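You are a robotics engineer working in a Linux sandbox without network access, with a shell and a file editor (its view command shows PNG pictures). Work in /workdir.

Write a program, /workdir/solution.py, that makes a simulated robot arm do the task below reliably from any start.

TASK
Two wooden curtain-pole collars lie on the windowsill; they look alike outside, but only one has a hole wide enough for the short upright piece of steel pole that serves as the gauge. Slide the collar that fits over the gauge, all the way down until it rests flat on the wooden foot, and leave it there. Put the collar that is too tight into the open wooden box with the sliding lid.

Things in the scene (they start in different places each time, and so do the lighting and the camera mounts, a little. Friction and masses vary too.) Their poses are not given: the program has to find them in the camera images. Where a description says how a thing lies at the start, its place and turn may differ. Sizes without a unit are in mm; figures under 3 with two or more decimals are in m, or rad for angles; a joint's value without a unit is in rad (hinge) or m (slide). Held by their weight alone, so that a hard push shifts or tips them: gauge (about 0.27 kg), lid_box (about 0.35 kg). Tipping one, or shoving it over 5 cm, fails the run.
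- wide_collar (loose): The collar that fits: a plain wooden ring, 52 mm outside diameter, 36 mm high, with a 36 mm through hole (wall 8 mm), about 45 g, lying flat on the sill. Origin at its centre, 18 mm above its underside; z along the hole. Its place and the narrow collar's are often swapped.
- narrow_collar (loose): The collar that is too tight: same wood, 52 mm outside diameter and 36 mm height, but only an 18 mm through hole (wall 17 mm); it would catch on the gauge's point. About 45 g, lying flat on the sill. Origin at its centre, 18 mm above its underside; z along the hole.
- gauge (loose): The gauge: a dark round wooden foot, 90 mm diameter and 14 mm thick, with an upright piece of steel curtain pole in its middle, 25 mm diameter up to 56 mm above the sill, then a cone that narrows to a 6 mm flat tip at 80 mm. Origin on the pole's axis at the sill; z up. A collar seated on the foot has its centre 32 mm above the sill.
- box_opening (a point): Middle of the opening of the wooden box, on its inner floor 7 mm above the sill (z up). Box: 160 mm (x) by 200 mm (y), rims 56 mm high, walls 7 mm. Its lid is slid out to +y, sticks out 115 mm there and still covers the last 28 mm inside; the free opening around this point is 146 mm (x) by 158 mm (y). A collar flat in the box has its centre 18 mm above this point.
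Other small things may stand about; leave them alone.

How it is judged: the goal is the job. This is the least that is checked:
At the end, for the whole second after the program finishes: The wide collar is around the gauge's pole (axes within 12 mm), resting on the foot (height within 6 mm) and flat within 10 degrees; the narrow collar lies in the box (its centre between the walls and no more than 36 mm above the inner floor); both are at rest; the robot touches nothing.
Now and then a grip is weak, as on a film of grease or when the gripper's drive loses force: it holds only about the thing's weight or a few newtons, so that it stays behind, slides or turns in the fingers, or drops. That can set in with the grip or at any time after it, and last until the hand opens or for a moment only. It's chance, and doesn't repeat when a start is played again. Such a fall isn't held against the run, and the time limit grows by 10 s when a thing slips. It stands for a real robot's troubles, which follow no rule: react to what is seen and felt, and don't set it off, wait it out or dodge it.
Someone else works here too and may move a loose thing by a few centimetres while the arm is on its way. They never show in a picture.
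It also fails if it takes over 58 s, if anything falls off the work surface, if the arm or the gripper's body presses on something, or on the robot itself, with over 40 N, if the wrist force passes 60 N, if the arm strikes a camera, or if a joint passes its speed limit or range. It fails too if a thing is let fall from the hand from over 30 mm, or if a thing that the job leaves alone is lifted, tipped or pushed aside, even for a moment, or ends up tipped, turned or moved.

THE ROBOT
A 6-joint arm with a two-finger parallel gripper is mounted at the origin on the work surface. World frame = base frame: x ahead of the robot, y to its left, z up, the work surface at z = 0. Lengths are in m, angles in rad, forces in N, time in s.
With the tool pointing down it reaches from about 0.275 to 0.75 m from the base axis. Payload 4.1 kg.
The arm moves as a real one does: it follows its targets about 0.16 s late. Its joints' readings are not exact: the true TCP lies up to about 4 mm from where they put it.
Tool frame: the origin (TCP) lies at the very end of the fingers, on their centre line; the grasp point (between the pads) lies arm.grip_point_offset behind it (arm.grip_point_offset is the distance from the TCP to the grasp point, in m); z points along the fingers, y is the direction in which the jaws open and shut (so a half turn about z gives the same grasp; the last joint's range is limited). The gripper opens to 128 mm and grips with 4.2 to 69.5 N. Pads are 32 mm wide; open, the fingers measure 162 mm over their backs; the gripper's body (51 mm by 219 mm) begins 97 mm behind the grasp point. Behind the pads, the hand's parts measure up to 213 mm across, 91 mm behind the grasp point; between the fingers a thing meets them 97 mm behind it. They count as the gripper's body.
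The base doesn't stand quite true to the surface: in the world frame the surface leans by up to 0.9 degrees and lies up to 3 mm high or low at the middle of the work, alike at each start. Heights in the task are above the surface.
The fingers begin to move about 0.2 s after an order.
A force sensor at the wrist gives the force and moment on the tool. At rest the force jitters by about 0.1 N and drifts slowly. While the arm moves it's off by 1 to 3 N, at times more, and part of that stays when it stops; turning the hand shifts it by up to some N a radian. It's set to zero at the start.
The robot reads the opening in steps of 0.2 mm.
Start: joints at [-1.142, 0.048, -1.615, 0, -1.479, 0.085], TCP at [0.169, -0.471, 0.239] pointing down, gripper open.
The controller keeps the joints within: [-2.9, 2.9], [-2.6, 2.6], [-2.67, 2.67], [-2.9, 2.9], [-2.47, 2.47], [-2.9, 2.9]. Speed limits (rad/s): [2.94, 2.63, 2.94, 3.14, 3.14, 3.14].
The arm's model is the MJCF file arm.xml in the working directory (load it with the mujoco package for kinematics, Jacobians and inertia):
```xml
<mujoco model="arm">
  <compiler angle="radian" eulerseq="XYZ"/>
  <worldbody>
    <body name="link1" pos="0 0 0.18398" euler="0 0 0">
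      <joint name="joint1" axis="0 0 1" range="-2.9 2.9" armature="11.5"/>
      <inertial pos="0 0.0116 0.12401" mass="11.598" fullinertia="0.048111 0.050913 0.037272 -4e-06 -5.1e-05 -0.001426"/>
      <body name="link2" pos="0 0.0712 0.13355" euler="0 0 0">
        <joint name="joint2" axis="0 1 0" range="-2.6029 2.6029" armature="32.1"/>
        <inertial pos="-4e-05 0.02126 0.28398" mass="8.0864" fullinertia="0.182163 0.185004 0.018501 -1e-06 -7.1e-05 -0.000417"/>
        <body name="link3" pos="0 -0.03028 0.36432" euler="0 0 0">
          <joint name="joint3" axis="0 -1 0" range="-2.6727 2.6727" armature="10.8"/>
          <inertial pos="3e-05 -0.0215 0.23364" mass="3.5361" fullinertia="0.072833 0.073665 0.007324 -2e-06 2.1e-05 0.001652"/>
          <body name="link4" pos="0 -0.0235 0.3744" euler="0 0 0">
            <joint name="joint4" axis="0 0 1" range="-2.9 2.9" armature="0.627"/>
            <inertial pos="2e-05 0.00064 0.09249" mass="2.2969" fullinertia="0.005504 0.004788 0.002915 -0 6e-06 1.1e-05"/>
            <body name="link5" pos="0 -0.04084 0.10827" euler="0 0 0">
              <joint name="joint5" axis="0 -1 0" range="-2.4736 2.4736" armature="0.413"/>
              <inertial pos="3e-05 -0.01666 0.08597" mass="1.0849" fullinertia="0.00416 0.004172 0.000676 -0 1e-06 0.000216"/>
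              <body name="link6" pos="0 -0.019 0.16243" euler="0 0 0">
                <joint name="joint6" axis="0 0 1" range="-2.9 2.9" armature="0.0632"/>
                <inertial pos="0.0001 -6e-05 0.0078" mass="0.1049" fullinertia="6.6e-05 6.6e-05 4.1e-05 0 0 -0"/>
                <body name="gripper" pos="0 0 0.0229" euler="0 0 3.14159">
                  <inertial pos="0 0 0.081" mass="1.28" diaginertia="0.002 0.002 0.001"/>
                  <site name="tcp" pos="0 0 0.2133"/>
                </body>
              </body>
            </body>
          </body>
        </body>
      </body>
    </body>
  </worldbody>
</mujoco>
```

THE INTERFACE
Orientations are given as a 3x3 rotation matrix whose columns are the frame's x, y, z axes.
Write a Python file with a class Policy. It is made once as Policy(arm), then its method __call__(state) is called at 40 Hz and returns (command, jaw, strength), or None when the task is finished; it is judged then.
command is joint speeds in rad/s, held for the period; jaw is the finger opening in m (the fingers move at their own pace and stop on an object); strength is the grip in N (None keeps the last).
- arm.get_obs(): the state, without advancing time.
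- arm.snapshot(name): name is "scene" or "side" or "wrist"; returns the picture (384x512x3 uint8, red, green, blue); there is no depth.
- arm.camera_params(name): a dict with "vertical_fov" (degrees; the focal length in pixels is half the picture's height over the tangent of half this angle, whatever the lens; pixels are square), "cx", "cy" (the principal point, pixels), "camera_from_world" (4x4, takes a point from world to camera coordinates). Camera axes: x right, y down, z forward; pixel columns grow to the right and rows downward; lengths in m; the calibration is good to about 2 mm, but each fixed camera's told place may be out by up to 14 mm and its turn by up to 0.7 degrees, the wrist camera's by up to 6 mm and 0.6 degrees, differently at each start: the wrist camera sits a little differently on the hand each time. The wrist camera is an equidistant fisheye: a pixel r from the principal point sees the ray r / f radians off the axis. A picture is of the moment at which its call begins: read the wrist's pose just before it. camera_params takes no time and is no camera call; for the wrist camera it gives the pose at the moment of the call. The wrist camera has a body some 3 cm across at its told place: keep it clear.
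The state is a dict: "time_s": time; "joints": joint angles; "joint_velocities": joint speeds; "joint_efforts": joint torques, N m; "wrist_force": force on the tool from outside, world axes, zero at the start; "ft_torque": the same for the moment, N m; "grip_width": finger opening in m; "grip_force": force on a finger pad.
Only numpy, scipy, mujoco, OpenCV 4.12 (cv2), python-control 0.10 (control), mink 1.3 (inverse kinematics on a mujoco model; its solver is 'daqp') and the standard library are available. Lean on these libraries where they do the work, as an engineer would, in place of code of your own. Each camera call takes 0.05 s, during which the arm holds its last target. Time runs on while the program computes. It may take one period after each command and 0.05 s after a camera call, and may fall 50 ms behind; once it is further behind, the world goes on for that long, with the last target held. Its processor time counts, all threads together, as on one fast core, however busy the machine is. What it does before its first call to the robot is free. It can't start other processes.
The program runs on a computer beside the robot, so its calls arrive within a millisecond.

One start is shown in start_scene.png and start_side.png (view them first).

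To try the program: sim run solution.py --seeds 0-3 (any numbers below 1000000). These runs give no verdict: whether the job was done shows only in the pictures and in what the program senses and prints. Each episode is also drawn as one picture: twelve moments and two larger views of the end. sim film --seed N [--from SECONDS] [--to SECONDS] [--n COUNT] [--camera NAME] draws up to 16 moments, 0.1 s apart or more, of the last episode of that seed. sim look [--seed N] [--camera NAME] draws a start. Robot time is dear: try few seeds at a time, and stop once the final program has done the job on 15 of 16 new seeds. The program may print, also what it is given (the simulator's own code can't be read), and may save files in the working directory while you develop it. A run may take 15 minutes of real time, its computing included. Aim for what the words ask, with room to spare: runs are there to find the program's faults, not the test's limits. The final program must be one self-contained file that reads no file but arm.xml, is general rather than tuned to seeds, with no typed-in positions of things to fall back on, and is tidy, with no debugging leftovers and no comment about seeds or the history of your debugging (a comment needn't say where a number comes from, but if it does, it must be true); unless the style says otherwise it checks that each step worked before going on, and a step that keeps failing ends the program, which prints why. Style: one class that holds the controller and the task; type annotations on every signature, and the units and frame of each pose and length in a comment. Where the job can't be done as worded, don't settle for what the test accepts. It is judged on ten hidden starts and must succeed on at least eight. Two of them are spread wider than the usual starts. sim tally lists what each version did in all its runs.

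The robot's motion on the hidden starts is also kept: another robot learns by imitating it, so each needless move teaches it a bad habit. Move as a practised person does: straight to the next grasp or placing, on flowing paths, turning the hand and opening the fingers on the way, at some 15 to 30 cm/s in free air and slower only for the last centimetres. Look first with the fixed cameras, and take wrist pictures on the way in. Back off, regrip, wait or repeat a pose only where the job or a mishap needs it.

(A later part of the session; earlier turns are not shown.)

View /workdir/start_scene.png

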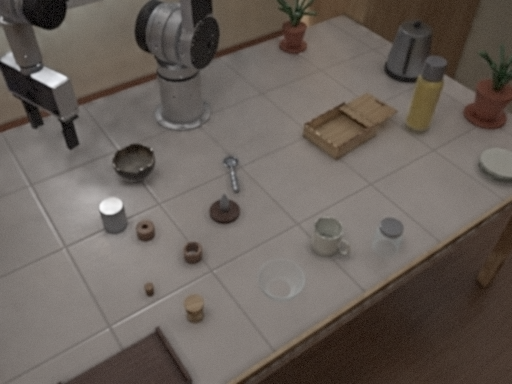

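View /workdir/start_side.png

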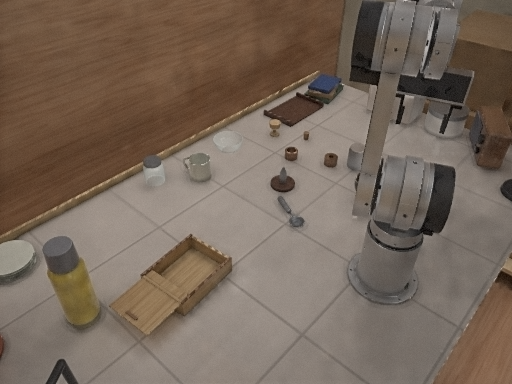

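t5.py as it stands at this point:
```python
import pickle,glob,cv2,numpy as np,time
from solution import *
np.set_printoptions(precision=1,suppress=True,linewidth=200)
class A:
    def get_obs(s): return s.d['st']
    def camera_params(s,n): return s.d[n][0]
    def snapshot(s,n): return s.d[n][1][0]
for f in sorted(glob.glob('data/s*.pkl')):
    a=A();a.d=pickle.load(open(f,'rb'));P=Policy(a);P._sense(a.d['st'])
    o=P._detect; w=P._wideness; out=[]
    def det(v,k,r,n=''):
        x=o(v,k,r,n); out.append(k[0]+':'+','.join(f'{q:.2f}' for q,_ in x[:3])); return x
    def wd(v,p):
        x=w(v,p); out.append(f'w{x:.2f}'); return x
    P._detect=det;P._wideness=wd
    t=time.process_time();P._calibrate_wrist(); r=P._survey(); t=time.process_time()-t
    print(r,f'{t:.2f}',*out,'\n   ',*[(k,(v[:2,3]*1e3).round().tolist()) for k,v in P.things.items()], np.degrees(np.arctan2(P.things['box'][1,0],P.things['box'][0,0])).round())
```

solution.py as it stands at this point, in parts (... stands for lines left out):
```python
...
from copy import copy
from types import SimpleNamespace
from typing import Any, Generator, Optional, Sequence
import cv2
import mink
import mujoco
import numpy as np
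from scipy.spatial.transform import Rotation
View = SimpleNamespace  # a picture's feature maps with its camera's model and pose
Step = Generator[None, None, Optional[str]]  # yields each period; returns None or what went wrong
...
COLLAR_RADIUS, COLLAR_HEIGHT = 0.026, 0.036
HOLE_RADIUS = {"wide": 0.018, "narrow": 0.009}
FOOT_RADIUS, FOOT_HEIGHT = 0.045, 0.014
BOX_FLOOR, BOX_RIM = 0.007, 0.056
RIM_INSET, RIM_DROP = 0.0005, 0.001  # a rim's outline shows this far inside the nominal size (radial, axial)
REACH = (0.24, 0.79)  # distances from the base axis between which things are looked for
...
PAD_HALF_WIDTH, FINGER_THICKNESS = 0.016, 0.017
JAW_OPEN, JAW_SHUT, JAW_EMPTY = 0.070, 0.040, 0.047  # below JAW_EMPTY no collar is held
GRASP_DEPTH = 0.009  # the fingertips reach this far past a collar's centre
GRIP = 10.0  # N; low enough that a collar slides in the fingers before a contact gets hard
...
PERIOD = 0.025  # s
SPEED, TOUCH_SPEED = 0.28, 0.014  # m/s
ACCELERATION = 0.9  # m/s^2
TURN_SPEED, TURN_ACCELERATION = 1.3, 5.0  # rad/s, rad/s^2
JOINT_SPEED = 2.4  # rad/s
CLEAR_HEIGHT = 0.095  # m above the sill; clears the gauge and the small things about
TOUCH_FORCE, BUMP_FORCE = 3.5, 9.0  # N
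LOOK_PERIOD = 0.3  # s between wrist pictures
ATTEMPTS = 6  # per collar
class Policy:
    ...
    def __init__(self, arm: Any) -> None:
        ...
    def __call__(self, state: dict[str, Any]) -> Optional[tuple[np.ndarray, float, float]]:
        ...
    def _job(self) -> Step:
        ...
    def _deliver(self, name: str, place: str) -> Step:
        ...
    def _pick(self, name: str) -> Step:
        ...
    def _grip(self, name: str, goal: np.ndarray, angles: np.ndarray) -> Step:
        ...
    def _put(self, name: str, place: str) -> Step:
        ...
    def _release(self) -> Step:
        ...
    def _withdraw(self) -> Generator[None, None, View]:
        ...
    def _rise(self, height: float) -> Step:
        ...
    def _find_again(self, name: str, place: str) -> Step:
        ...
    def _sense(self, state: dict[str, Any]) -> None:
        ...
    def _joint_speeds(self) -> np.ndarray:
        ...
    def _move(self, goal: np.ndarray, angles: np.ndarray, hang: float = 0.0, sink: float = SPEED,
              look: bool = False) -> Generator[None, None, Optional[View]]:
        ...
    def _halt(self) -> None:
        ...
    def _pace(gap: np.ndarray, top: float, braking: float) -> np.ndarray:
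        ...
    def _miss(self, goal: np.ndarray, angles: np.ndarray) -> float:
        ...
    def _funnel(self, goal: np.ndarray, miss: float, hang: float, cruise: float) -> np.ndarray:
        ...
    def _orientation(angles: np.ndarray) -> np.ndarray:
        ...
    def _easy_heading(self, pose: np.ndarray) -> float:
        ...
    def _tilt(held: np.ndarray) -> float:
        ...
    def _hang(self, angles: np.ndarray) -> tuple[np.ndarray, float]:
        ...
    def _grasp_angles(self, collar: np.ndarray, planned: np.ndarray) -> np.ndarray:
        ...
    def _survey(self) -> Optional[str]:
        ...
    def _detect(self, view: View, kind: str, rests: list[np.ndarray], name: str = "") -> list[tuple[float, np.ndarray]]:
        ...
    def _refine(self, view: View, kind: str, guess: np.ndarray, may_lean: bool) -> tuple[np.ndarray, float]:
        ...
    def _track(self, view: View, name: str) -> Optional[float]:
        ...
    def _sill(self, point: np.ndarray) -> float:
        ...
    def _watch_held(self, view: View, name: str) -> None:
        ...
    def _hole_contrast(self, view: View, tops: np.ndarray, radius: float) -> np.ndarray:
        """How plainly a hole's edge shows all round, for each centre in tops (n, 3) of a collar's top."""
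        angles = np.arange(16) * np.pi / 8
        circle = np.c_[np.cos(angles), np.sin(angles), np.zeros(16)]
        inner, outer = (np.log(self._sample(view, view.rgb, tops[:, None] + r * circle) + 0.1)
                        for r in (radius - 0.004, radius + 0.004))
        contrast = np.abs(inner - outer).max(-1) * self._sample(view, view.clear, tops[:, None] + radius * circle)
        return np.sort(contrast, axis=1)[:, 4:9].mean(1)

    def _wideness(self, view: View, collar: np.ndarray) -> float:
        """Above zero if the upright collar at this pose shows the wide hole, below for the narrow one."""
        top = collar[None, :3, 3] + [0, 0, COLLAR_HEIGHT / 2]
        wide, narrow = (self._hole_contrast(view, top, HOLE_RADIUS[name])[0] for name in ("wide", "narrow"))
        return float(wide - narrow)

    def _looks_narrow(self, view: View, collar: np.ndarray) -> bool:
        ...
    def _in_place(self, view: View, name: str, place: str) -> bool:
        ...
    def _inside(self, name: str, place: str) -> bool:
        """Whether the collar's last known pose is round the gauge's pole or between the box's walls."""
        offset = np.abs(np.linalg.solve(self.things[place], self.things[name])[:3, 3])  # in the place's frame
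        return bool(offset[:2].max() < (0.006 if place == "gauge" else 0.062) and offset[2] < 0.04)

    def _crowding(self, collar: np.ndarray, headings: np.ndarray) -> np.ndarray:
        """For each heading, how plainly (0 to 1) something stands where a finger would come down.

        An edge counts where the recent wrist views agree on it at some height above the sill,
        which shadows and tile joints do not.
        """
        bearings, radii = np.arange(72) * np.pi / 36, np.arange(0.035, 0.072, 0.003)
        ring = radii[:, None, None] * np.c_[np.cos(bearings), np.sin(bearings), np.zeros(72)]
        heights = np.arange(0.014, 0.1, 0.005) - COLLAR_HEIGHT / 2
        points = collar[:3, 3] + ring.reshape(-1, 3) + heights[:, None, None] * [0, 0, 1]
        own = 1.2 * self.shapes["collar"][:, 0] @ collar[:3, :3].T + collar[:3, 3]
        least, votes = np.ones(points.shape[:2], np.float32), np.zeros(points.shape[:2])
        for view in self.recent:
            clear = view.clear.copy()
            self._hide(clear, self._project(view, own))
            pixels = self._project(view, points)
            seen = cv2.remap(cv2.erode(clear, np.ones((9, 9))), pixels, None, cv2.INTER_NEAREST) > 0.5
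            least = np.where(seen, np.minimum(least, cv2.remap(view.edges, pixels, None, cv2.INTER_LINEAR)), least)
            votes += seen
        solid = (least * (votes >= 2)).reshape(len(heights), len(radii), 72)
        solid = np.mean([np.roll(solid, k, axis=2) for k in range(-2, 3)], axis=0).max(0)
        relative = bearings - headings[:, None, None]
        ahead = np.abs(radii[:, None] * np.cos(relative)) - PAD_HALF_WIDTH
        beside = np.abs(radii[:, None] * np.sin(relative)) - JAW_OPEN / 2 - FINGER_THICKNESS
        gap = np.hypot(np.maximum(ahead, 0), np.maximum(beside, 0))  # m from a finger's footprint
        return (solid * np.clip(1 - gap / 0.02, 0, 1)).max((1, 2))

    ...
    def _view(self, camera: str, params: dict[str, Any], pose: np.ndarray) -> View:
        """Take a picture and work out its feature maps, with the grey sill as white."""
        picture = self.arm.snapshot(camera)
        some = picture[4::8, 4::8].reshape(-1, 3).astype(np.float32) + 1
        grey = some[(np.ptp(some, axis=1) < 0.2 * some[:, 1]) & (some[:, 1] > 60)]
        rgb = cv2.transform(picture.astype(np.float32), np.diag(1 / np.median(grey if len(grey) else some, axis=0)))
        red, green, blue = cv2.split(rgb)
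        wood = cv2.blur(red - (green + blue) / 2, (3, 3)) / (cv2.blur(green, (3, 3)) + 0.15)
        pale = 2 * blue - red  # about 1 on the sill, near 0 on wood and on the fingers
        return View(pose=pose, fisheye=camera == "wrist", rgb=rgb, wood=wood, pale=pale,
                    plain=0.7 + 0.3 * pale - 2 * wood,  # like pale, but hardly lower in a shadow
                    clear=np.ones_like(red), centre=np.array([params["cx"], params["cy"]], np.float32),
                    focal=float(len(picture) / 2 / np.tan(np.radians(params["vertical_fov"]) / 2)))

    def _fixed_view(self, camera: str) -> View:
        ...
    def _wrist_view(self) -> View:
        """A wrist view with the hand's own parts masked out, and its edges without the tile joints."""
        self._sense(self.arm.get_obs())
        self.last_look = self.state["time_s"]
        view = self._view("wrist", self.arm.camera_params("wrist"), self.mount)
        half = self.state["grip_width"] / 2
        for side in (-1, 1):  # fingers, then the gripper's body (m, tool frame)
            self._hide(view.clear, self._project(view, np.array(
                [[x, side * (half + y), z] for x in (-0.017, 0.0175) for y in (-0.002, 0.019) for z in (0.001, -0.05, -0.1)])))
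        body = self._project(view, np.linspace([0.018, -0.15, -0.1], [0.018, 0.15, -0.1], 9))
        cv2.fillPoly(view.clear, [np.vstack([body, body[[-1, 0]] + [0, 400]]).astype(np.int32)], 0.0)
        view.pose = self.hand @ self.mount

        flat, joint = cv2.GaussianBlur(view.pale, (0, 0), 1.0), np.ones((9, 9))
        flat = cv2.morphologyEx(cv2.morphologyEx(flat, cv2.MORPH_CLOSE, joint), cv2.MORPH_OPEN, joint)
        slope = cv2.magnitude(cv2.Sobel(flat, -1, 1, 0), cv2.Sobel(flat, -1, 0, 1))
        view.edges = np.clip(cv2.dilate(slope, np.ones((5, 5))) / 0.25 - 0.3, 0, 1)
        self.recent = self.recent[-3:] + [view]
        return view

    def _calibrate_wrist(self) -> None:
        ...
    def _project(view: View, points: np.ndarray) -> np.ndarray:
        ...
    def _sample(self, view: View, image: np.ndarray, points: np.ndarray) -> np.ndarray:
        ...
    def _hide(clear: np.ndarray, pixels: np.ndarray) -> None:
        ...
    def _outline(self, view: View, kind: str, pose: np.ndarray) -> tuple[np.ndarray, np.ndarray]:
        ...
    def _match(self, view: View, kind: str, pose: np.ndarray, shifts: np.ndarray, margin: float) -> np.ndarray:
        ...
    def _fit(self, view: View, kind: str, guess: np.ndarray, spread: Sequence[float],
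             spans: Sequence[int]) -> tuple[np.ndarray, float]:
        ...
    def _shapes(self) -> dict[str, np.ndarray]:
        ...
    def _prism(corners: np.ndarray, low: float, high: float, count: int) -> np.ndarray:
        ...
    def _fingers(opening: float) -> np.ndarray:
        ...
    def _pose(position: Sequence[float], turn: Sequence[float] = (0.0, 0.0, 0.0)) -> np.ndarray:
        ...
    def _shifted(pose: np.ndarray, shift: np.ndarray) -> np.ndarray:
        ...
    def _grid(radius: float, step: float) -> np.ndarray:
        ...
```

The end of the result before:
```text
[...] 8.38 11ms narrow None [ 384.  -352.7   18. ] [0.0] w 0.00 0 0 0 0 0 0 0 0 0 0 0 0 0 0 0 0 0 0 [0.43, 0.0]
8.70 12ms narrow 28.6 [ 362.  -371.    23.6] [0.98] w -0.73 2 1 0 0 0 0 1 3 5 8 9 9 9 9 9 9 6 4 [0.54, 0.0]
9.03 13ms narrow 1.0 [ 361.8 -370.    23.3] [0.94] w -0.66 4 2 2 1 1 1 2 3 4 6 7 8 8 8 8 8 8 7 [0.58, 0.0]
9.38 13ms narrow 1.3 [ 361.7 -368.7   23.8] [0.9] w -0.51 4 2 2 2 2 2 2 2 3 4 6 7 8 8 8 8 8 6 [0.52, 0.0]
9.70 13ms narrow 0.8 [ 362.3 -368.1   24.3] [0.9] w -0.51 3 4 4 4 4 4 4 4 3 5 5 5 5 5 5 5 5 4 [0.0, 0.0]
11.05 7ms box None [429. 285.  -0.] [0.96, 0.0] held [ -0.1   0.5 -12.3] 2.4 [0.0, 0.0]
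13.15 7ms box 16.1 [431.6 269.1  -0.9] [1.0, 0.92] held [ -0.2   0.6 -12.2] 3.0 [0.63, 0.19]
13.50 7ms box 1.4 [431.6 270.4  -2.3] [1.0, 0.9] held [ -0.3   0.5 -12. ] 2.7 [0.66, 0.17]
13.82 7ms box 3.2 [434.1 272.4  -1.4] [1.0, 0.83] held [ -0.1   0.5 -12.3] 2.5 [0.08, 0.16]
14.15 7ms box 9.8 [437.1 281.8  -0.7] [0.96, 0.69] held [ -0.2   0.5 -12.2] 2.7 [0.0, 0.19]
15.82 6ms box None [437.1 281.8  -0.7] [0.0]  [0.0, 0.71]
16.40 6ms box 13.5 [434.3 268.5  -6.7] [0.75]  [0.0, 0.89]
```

```bash
cd /workdir; cat > t7.py <<'E'
import pickle,glob,cv2,numpy as np,time,sys
from solution import *
class A:
    def get_obs(s): return s.p['st']
    def camera_params(s,n): return s.p['p']
    def snapshot(s,n): return s.p['im']
ims=[];E=[]
for f,ts,te in zip(sorted(glob.glob('data/r*.pkl'))[:2],((12.64,13.29,15.67),(13.5,14.15,16.4)),((1.07,1.39,9.14),(1.98,9.03,9.38))):
  a=A();P=Policy(a);L=pickle.load(open(f,'rb'));P.mount=L['mount'];P.things={k:v.copy() for k,v in L['pics'][-1]['things'].items()}
  for p in L['pics'][3:]:
    a.p=p;t=round(p['st']['time_s'],2)
    if t in te:
        v=P._wrist_view(); E.append(cv2.cvtColor((v.edges*255).astype('u1'),cv2.COLOR_GRAY2BGR)//2+p['im'][:,:,::-1]//2)
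    if t in ts:
        v=P._wrist_view(); P.held=P._pose([0,0,-.013])
        if t<15:P._watch_held(v,'narrow')
        P._track(v,'box'); im=p['im'][:,:,::-1].copy()
        for u in P._project(v,P._outline(v,'box',P.things['box'])[0]): cv2.circle(im,tuple(u.round().astype(int)),2,(0,255,0),-1)
        ims.append(im)
cv2.imwrite('pics/z.png',np.vstack([np.hstack(x) for x in(ims[:3],ims[3:],E[:3],E[3:])]))
E
python3 t7.py
```

View /workdir/pics/z.png

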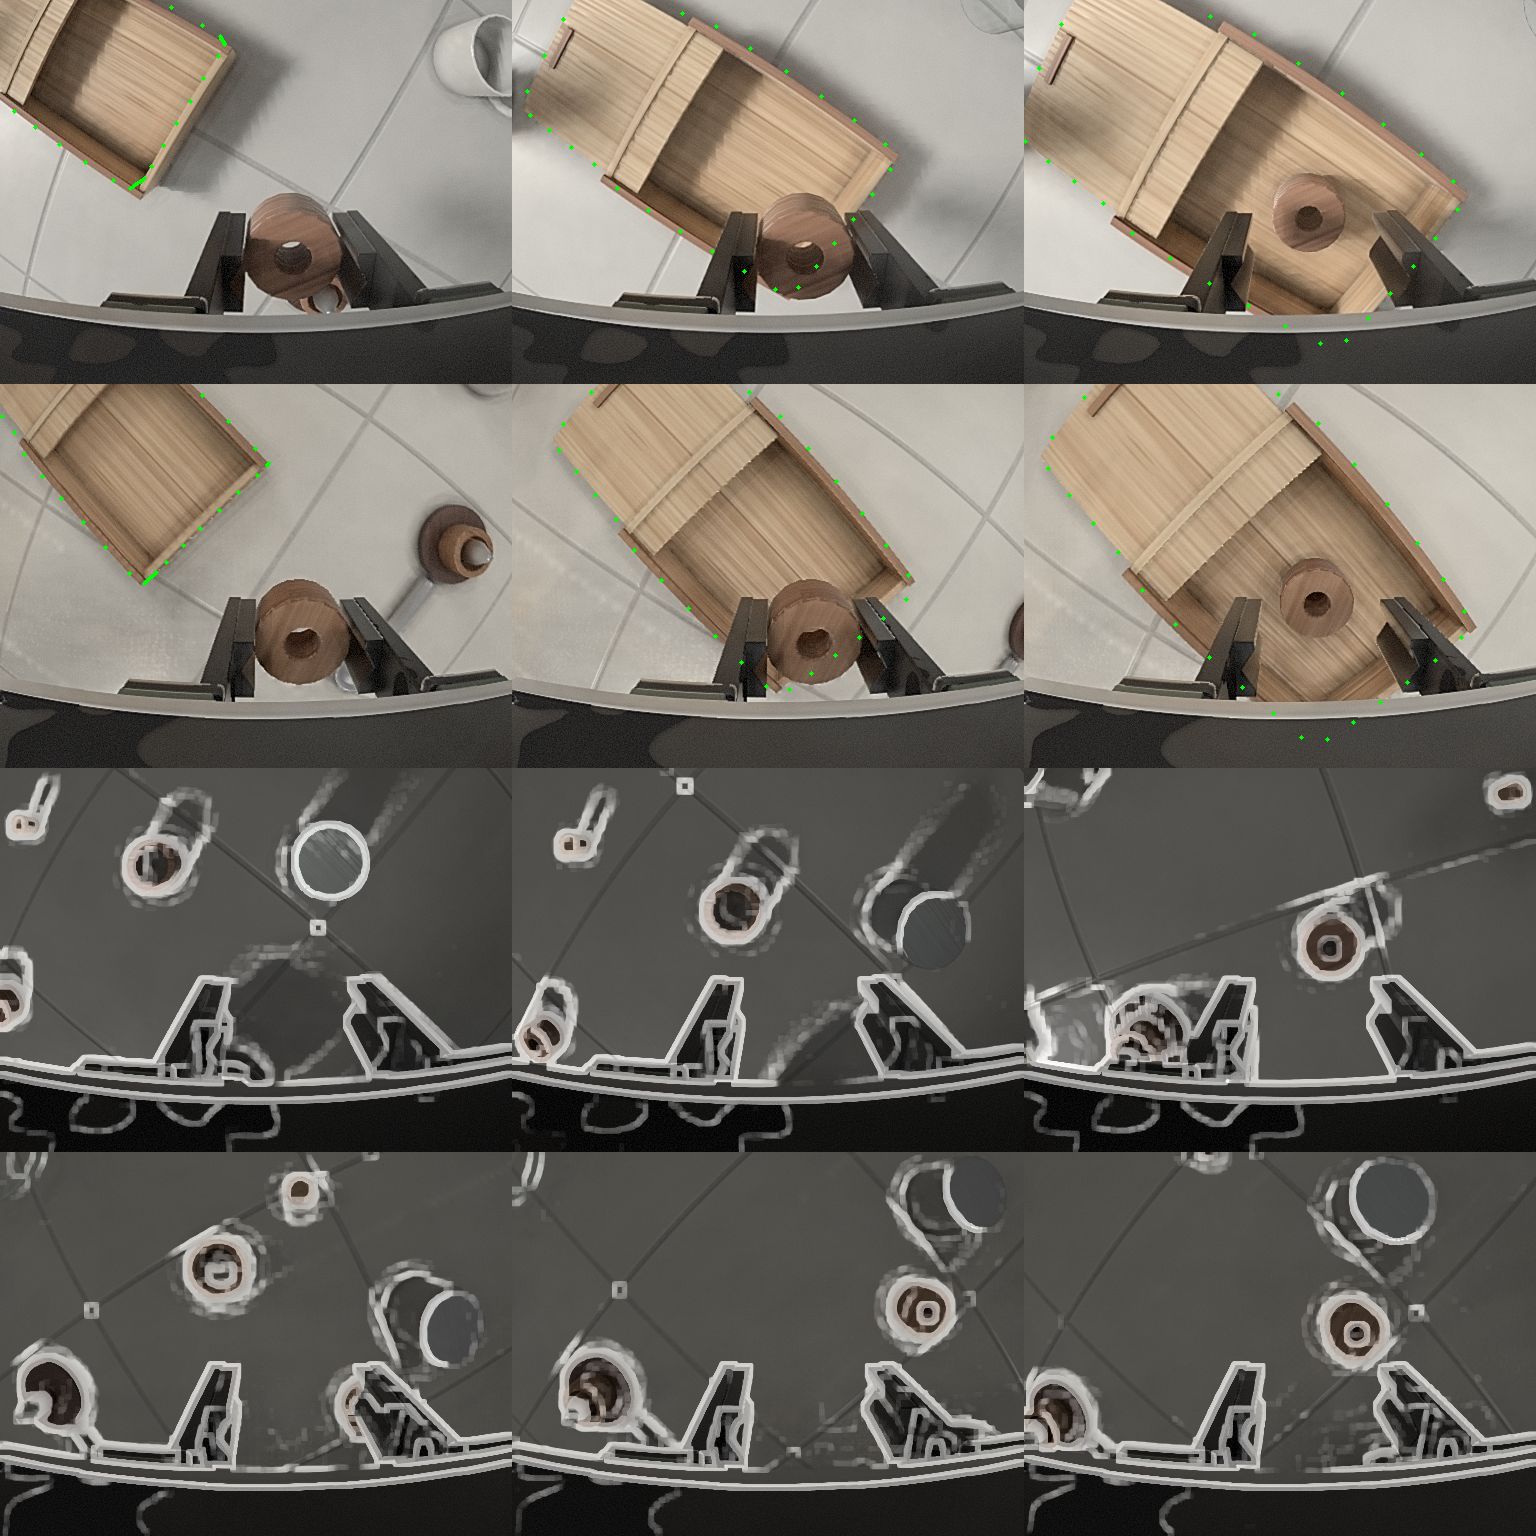

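```bash
cd /workdir; python3 - <<'E'
s=open('solution.py').read()
s=s.replace("plain=0.7 + 0.3 * pale - 2 * wood,","plain=0.8 + 0.2 * pale - 4 * np.minimum(wood, 0.17),")
a=s.index("        flat, joint = cv2.Gauss"); b=s.index("        self.recent = self.recent[-3:]")
s=s[:a].rstrip('\n')+'''
        smooth = cv2.GaussianBlur(view.pale, (0, 0), 1.0)
        view.edges = cv2.magnitude(cv2.Sobel(smooth, -1, 1, 0), cv2.Sobel(smooth, -1, 0, 1))
'''+s[b:]
s=s.replace(", and its edges without the tile joints.",", and a map of its edges.")
a=s.index("        An edge counts where"); b=s.index("        relative = bearings - headings")
s=s[:a]+'''        The recent wrist views are laid onto the sill. Edges that coincide there are shadows and
        tile joints; any other edge counts where the views agree on it at some height.
        """
        radius, cell = 0.15, 0.0015  # m
        foot = collar[:3, 3] - [0, 0, COLLAR_HEIGHT / 2]
        count = 2 * round(radius / cell) + 1
        plane = foot + self._grid(radius, cell).reshape(count, count, 3)
        own = 1.15 * self.shapes["collar"][:, 0] @ collar[:3, :3].T + collar[:3, 3]
        layers = []  # per view; NaN where it does not see the sill
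        for view in self.recent:
            clear, pixels = view.clear.copy(), self._project(view, plane)
            self._hide(clear, self._project(view, own))
            seen = cv2.erode(cv2.remap(clear, pixels, None, cv2.INTER_NEAREST), np.ones((7, 7))) > 0.5
            edges = cv2.dilate(cv2.remap(view.edges, pixels, None, cv2.INTER_LINEAR), np.ones((3, 3)))
            layers.append(np.where(seen, edges, np.float32(np.nan)))
        flat = cv2.dilate(np.nan_to_num(np.fmin.reduce(layers)), np.ones((3, 3)))

        bearings, radii = np.arange(72) * np.pi / 36, np.arange(0.035, 0.072, 0.003)
        ring = (radii[:, None, None] * np.c_[np.cos(bearings), np.sin(bearings)]).reshape(-1, 2)
        heights = np.arange(0.02, 0.1, 0.004)[:, None, None]
        raised = []
        for view, layer in zip(self.recent, layers):
            lens = view.pose[:3, 3] - foot
            behind = lens[:2] + (ring - lens[:2]) * lens[2] / (lens[2] - heights)  # on the sill, from foot
            raised.append(cv2.remap(layer - 1.5 * flat, ((behind + radius) / cell).astype(np.float32), None,
                                    cv2.INTER_NEAREST, borderValue=np.nan))
        agreed = np.where(np.isfinite(raised).sum(0) >= 2, np.fmin.reduce(raised), 0.0)
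        solid = np.clip(agreed / 0.25 - 0.2, 0, 1).reshape(len(heights), len(radii), 72)
        solid = np.mean([np.roll(solid, k, axis=2) for k in range(-2, 3)], axis=0).max(0)
        self.dbg = (layers, flat, solid)
'''+s[b:]
a=s.index("        inner, outer = (np.log"); b=s.index("    def _wideness")
s=s[:a]+'''        inner, outer = (self._sample(view, view.rgb, tops[:, None] + r * circle) @ [1.0, 0.0, -0.7]
                        for r in (radius - 0.004, radius + 0.004))  # lit wood is the reddest
        contrast = (outer - inner) / (np.abs(outer) + 0.1) * self._sample(view, view.clear, tops[:, None] + radius * circle)
        return np.sort(contrast, axis=1)[:, 3:8].mean(1)

'''+s[b:]
open('solution.py','w').write(s)
E
OMP_NUM_THREADS=1 python3 t6.py | cut -c1-150;  OMP_NUM_THREADS=1 python3 t5.py | grep None | cut -c1-8,9-140
cat > t8.py <<'E'
import pickle,glob,cv2,numpy as np,time,sys
from solution import *
from scipy.optimize import least_squares
class A:
    def get_obs(s): return s.p['st']
    def camera_params(s,n): return s.p['p']
    def snapshot(s,n): return s.p['im']
# residual per edge group in body frame with free geometry
for f in sorted(glob.glob('data/r*.pkl'))[:2]:
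  a=A();P=Policy(a);L=pickle.load(open(f,'rb'));P.mount=L['mount'];B=L['pics'][-1]['things']['box'];V=[]
  for p in L['pics'][3:]:
    a.p=p;t=p['st']['time_s']
    if t>12:
        v=P._wrist_view(); P.held=P._pose([0,0,-.013])
        if p['st']['grip_width']<.06:P._watch_held(v,'narrow')
        V.append(v)
  def shape(g):
    ye,he,yl,wl,zl=g
    walls=np.array([(-0.08, ye), (0.08, ye), (0.08, 0.114), (-0.08, 0.114)]); lid=np.array([(-wl, 0.114), (wl, 0.114), (wl, yl), (-wl, yl)])
    w=P._prism(walls,0,.056,8); w=w[w[:,1,2]==0]; w[(np.isclose(w[:,0,1],ye))&(w[:,0,2]>.05),0,2]=he
    l=P._prism(lid,zl-.005,zl,6); l=l[l[:,1,2]==0]; b=np.vstack([w,l]); return b[~np.isclose(b[:,0,1],.114)]
  x=np.array([0,0,0,0,-.084,.05,.235,.074,.05])
  def pose(x): return P._pose(B[:3,3]+x[:3])@P._pose([0,0,0],[0,0,x[3]+np.arctan2(B[1,0],B[0,0])])
  for span in(12,8,4,3):
    obs=[]
    for v in V:
        sh=shape(x[4:]);P.shapes['box']=sh;po=pose(x);pt,out=P._outline(v,'box',po)
        allp=sh[:,0]@po[:3,:3].T+po[:3,3]; idx=np.linalg.norm(pt[:,None]-allp,axis=2).argmin(1)
        px=np.linalg.norm(pt-v.pose[:3,3],axis=1,keepdims=True)/v.focal; st=np.arange(-span-1,span+1.1,.25); pr=pt[:,None]+st[:,None]*(px*out)[:,None]
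        f_=P._sample(v,v.plain,pr); r=f_[:,8:]-f_[:,:-8]; k=r.argmax(1); ok=(P._sample(v,v.clear,pr).min(1)>.99)&(r.max(1)>.15)
        obs.append((idx[ok],(pt+st[k+4][:,None]*px*out)[ok],(out/px)[ok]))
    def res(x):
        po=pose(x);allp=shape(x[4:])[:,0]@po[:3,:3].T+po[:3,3]
        return np.concatenate([((allp[i]-e)*m).sum(1) for i,e,m in obs])
    r=least_squares(res,x,loss='cauchy',x_scale=.001);x=r.x
  print((pose(x)[:3,3]*1e3).round(1),(x[4:]*1e3).round(1),np.median(np.abs(r.fun)))
E
python3 t8.py
```

```text
0.39 20ms wide 9.8 [ 418.4 -442.6   19.3] [1.0] w 0.24 0 0 0 0 0 0 0 0 0 0 0 0 0 0 0 0 0 0 [0.0, 0.0]
0.74 17ms wide 0.8 [ 417.8 -443.2   20.2] [0.94] w 0.22 0 0 0 0 0 0 0 0 0 0 0 0 0 0 0 0 0 0 [0.0, 0.0]
1.07 19ms wide 1.4 [ 417.3 -444.5   21.7] [0.92] w 0.31 0 0 0 0 0 0 0 0 0 0 0 0 0 0 0 0 0 0 [0.0, 0.0]
1.39 21ms wide 0.7 [ 417.1 -445.2   22.7] [0.92] w 0.41 0 0 0 0 0 0 0 0 0 0 0 0 0 0 0 0 0 0 [0.0, 0.0]
1.72 21ms wide 0.6 [ 417.2 -445.9   24. ] [0.88] w 0.42 0 0 0 0 0 0 0 0 0 0 0 0 0 0 0 0 0 0 [0.0, 0.0]
3.19 29ms gauge None [471.7  45.8  -0. ] [0.69, 0.58, 0.0] held [  0.9   0.4 -14.2] -0.5 [0.0, 0.0]
4.72 12ms gauge 11.8 [460.   44.1   2.8] [0.98, 0.9] held [  0.8   0.2 -14.7] -0.0 [0.06, 0.0]
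5.07 12ms gauge 1.6 [460.9  45.4   1.5] [1.0, 0.9] held [  0.8   0.1 -14.8] 0.0 [0.08, 0.0]
5.42 9ms gauge 1.3 [462.1  46.1   0.9] [0.96, 0.95] held [  0.8   0.2 -14.8] 0.1 [0.12, 0.0]
5.74 9ms gauge 1.1 [463.2  46.1   0.7] [0.81, 0.92] held [  0.7   0.2 -14.5] -0.1 [0.04, 0.02]
6.09 9ms gauge 0.5 [463.4  46.5   1.1] [0.79, 0.91] held [ -0.2   0.4 -13.2] 0.1 [0.0, 0.03]
7.47 16ms narrow None [ 491.2 -161.9   18. ] [0.0] w 0.00 0 0 0 0 0 0 0 0 0 0 0 0 0 0 0 0 0 0 [0.32, 0.0]
8.04 17ms narrow 12.2 [ 503.2 -163.7   20.9] [1.0] w 0.00 0 0 0 0 0 0 0 0 0 0 0 0 0 0 0 0 0 0 [0.41, 0.01]
8.12 17ms narrow 0.2 [ 503.2 -164.    20.6] [0.96] w 0.00 0 0 0 0 0 0 0 0 0 0 0 0 0 0 0 0 0 0 [0.38, 0.03]
8.44 17ms narrow 0.8 [ 502.4 -164.3   20.6] [0.98] w -0.38 0 0 0 0 0 0 0 0 0 0 0 0 0 0 0 0 0 0 [0.43, 0.02]
8.79 17ms narrow 1.2 [ 501.3 -164.    20.6] [0.83] w -0.47 0 0 0 0 0 0 0 0 0 0 0 0 0 0 0 0 0 0 [0.14, 0.0]
9.14 17ms narrow 1.1 [ 500.3 -163.7   20.2] [0.79] w -0.47 0 0 0 0 0 0 0 0 0 0 0 0 0 0 0 0 0 0 [0.11, 0.0]
9.47 17ms narrow 0.3 [ 500.3 -163.4   20.1] [0.83] w -0.48 0 0 0 0 0 0 0 0 0 0 0 0 0 0 0 0 0 0 [0.0, 0.0]
10.74 6ms box None [563.  329.9  -0. ] [0.81, 0.0] held [  0.4   0.5 -13.7] 2.3 [0.0, 0.0]
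12.29 7ms box 13.7 [549.8 333.6  -1.9] [0.81, 1.0] held [  0.3   0.4 -13.7] 2.0 [0.0, 0.17]
12.64 7ms box 0.9 [550.5 334.2  -0.9] [0.85, 0.96] held [  0.4   0.5 -14.1] 1.8 [0.0, 0.19]
12.97 21ms box 1.7 [551.  335.8  -1.5] [0.69, 0.81, 0.87] held [  0.2   0.5 -13.5] 1.6 [0.0, 0.19]
13.29 7ms box 1.7 [552.  334.4  -7.5] [0.85, 0.79] held [  0.2   0.2 -13.7] 2.5 [0.0, 0.13]
13.64 7ms box 0.2 [552.2 334.5  -8.6] [0.85, 0.83] held [  0.2   0.3 -13.5] 2.1 [0.0, 0.11]
15.09 4ms box None [552.2 334.5  -8.6] [0.0]  [0.0, 0.23]
15.67 6ms box 0.3 [552.2 334.3  -8.4] [0.73]  [0.0, 0.25]
1.32 12ms wide 26.1 [ 538.3 -291.5   20.3] [0.98] w 0.20 0 0 0 0 0 0 0 0 0 0 0 0 0 0 0 0 0 0 [0.0, 0.0]
1.65 15ms wide 2.0 [ 538.7 -293.4   22.5] [0.98] w 0.16 0 0 0 0 0 0 0 0 0 0 0 0 0 0 0 0 0 0 [0.0, 0.0]
1.98 17ms wide 20.0 [ 556.7 -302.2   21.8] [0.71] w 0.35 0 0 0 0 0 0 0 0 0 0 0 0 0 0 0 0 0 0 [0.02, 0.0]
2.33 17ms wide 1.2 [ 556.8 -303.5   22.6] [1.0] w 0.44 0 0 0 0 0 0 0 1 1 1 1 1 1 1 1 1 1 0 [0.0, 0.0]
3.90 9ms gauge None [528.5 -33.2  -0. ] [0.91, 0.0] held [  0.2   0.4 -13.7] -0.8 [0.0, 0.0]
4.60 10ms gauge 20.5 [532.  -53.3   4.4] [1.0, 1.0] held [ -0.1   0.2 -13.7] 0.1 [0.0, 0.0]
4.92 10ms gauge 1.8 [532.1 -51.6   2.3] [1.0, 0.9] held [ -0.1   0.2 -13.7] 0.1 [0.04, 0.0]
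5.28 10ms gauge 1.7 [533.7 -51.2   1.7] [1.0, 0.91] held [ -0.1   0.2 -13.7] 0.1 [0.07, 0.0]
5.62 9ms gauge 0.6 [534.2 -51.2   2.5] [0.88, 1.0] held [ -0.1   0.2 -13.6] 0.1 [0.01, 0.0]
5.97 9ms gauge 0.4 [534.7 -51.1   3.2] [0.72, 1.0] held [ -1.2   0.5 -11.8] -0.5 [0.0, 0.0]
7.28 15ms narrow None [ 384.  -352.7   18. ] [0.0] w 0.00 0 0 0 0 0 0 0 0 0 0 0 0 0 0 0 0 0 0 [0.24, 0.0]
7.85 15ms narrow None [ 384.  -352.7   18. ] [0.0] w 0.00 0 0 0 0 0 0 0 0 0 0 0 0 0 0 0 0 0 0 [0.27, 0.0]
8.38 15ms narrow None [ 384.  -352.7   18. ] [0.0] w 0.00 0 0 0 0 0 0 0 0 0 0 0 0 0 0 0 0 0 0 [0.24, 0.0]
8.70 17ms narrow 28.6 [ 362.  -371.    23.6] [0.98] w -0.38 0 0 0 0 0 0 0 0 0 0 0 0 0 0 0 0 0 0 [0.25, 0.0]
9.03 16ms narrow 1.0 [ 361.8 -370.    23.3] [0.94] w -0.34 0 0 0 0 0 0 0 0 0 0 0 0 0 0 0 0 0 0 [0.23, 0.0]
9.38 17ms narrow 1.3 [ 361.7 -368.7   23.8] [0.9] w -0.33 0 0 0 0 0 0 0 0 0 0 0 0 0 0 0 0 0 0 [0.15, 0.0]
9.70 17ms narrow 0.8 [ 362.3 -368.1   24.3] [0.9] w -0.31 0 0 0 0 0 0 0 0 0 0 0 0 0 0 0 0 0 0 [0.0, 0.0]
11.05 6ms box None [429. 285.  -0.] [0.96, 0.0] held [ -0.1   0.5 -12.3] 2.4 [0.0, 0.0]
13.15 7ms box 16.1 [431.2 269.1  -0.4] [1.0, 1.0] held [ -0.2   0.6 -12.2] 3.0 [0.32, 0.08]
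13.50 7ms box 1.4 [431.7 270.4  -1.7] [1.0, 0.97] held [ -0.3   0.5 -12. ] 2.7 [0.28, 0.08]
13.82 7ms box 3.6 [434.3 272.9  -0.8] [1.0, 0.78] held [ -0.1   0.5 -12.3] 2.5 [0.0, 0.1]
14.15 7ms box 9.7 [431.8 263.5  -0.7] [0.96, 0.72] held [ -0.2   0.5 -12.2] 2.7 [0.0, 0.07]
15.82 5ms box None [431.8 263.5  -0.7] [0.0]  [0.0, 0.26]
16.40 6ms box 5.7 [434.5 268.5  -6.8] [0.75]  [0.0, 0.3]
None 0.33 b:0.79,0.69,0.37 b:0.70,0.57,0.41 g:0.76,0.35,0.23 g:0.84,0.35,0.30 c:0.96,0.96,0.40 c:0.98,0.97,0.37 w0.02 w0.04 w-0.18 w-0.30 
None 0.40 b:0.95,0.86,0.27 b:0.69,0.69,0.41 g:0.77,0.21,0.21 g:0.84,0.31,0.30 c:0.98,0.94,0.32 c:0.97,0.93,0.36 w0.04 w0.09 w-0.20 w-0.21 
None 0.38 b:0.96,0.90,0.38 b:0.68,0.62,0.45 g:0.75,0.14 g:0.85,0.32,0.29 c:0.80,0.74,0.26 c:0.85,0.85,0.40 w-0.36 w-0.24 w0.02 w0.03 
None 0.38 b:0.90,0.90,0.39 b:0.68,0.62,0.48 g:0.84,0.26,0.22 g:0.86,0.38,0.28 c:0.87,0.84,0.34 c:0.95,0.90,0.39 w-0.26 w-0.29 w0.09 w0.06 
None 0.32 b:0.71,0.62,0.32 b:0.81,0.59,0.40 g:0.89,0.35,0.29 g:0.86,0.26,0.26 c:0.80,0.69,0.46 c:0.96,0.78,0.34 w-0.19 w-0.38 w0.08 w0.11 
None 0.39 b:0.91,0.68,0.48 b:0.65,0.59,0.38 g:0.70,0.18,0.18 g:0.77,0.26,0.24 c:0.77,0.71,0.27 c:0.91,0.79,0.34 w0.11 w0.04 w-0.25 w-0.27 
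None 0.36 b:0.84,0.84,0.39 b:0.56,0.56,0.36 g:0.76,0.31,0.28 g:0.84,0.34,0.30 c:0.94,0.85,0.30 c:0.93,0.92,0.36 w-0.26 w-0.16 w0.02 w0.03 
None 0.41 b:0.99,0.86,0.51 b:0.59,0.55,0.43 g:0.82,0.14 g:0.47,0.27,0.21 c:0.81,0.72,0.32 c:0.92,0.77,0.46 w0.11 w0.08 w-0.25 w-0.26 
None 0.42 b:0.78,0.75,0.30 b:0.69,0.61,0.43 g:0.76,0.33,0.20 g:0.82,0.31,0.30 c:0.73,0.68,0.35 c:0.89,0.84,0.35 w0.05 w0.03 w-0.17 w-0.22 
None 0.43 b:0.91,0.66,0.46 b:0.68,0.54,0.52 g:0.84,0.21,0.20 g:0.84,0.31,0.29 c:0.95,0.88,0.35 c:0.84,0.75,0.35 w0.13 w0.05 w-0.25 w-0.24 
None 0.38 b:0.96,0.83,0.52 b:0.77,0.65,0.43 g:0.67,0.22,0.18 g:0.68,0.26,0.22 c:0.79,0.76,0.26 c:0.88,0.71,0.28 w0.08 w0.04 w-0.27 w-0.23 
None 0.47 b:0.96,0.87,0.35 b:0.66,0.62,0.45 g:0.77,0.37,0.21 g:0.71,0.34,0.25 c:0.95,0.92,0.29 c:0.90,0.81,0.32 w0.16 w0.08 w-0.37 w-0.27 
[ 1.17910e+03  1.26004e+04 -4.30000e+00] [-12368.4     51.  -12046.9    317.4     40.9] 0.34398283455033796
[442.1 300.6  -1. ] [-118.9   46.5  201.    77.6   38.6] 0.5274612954337358
```

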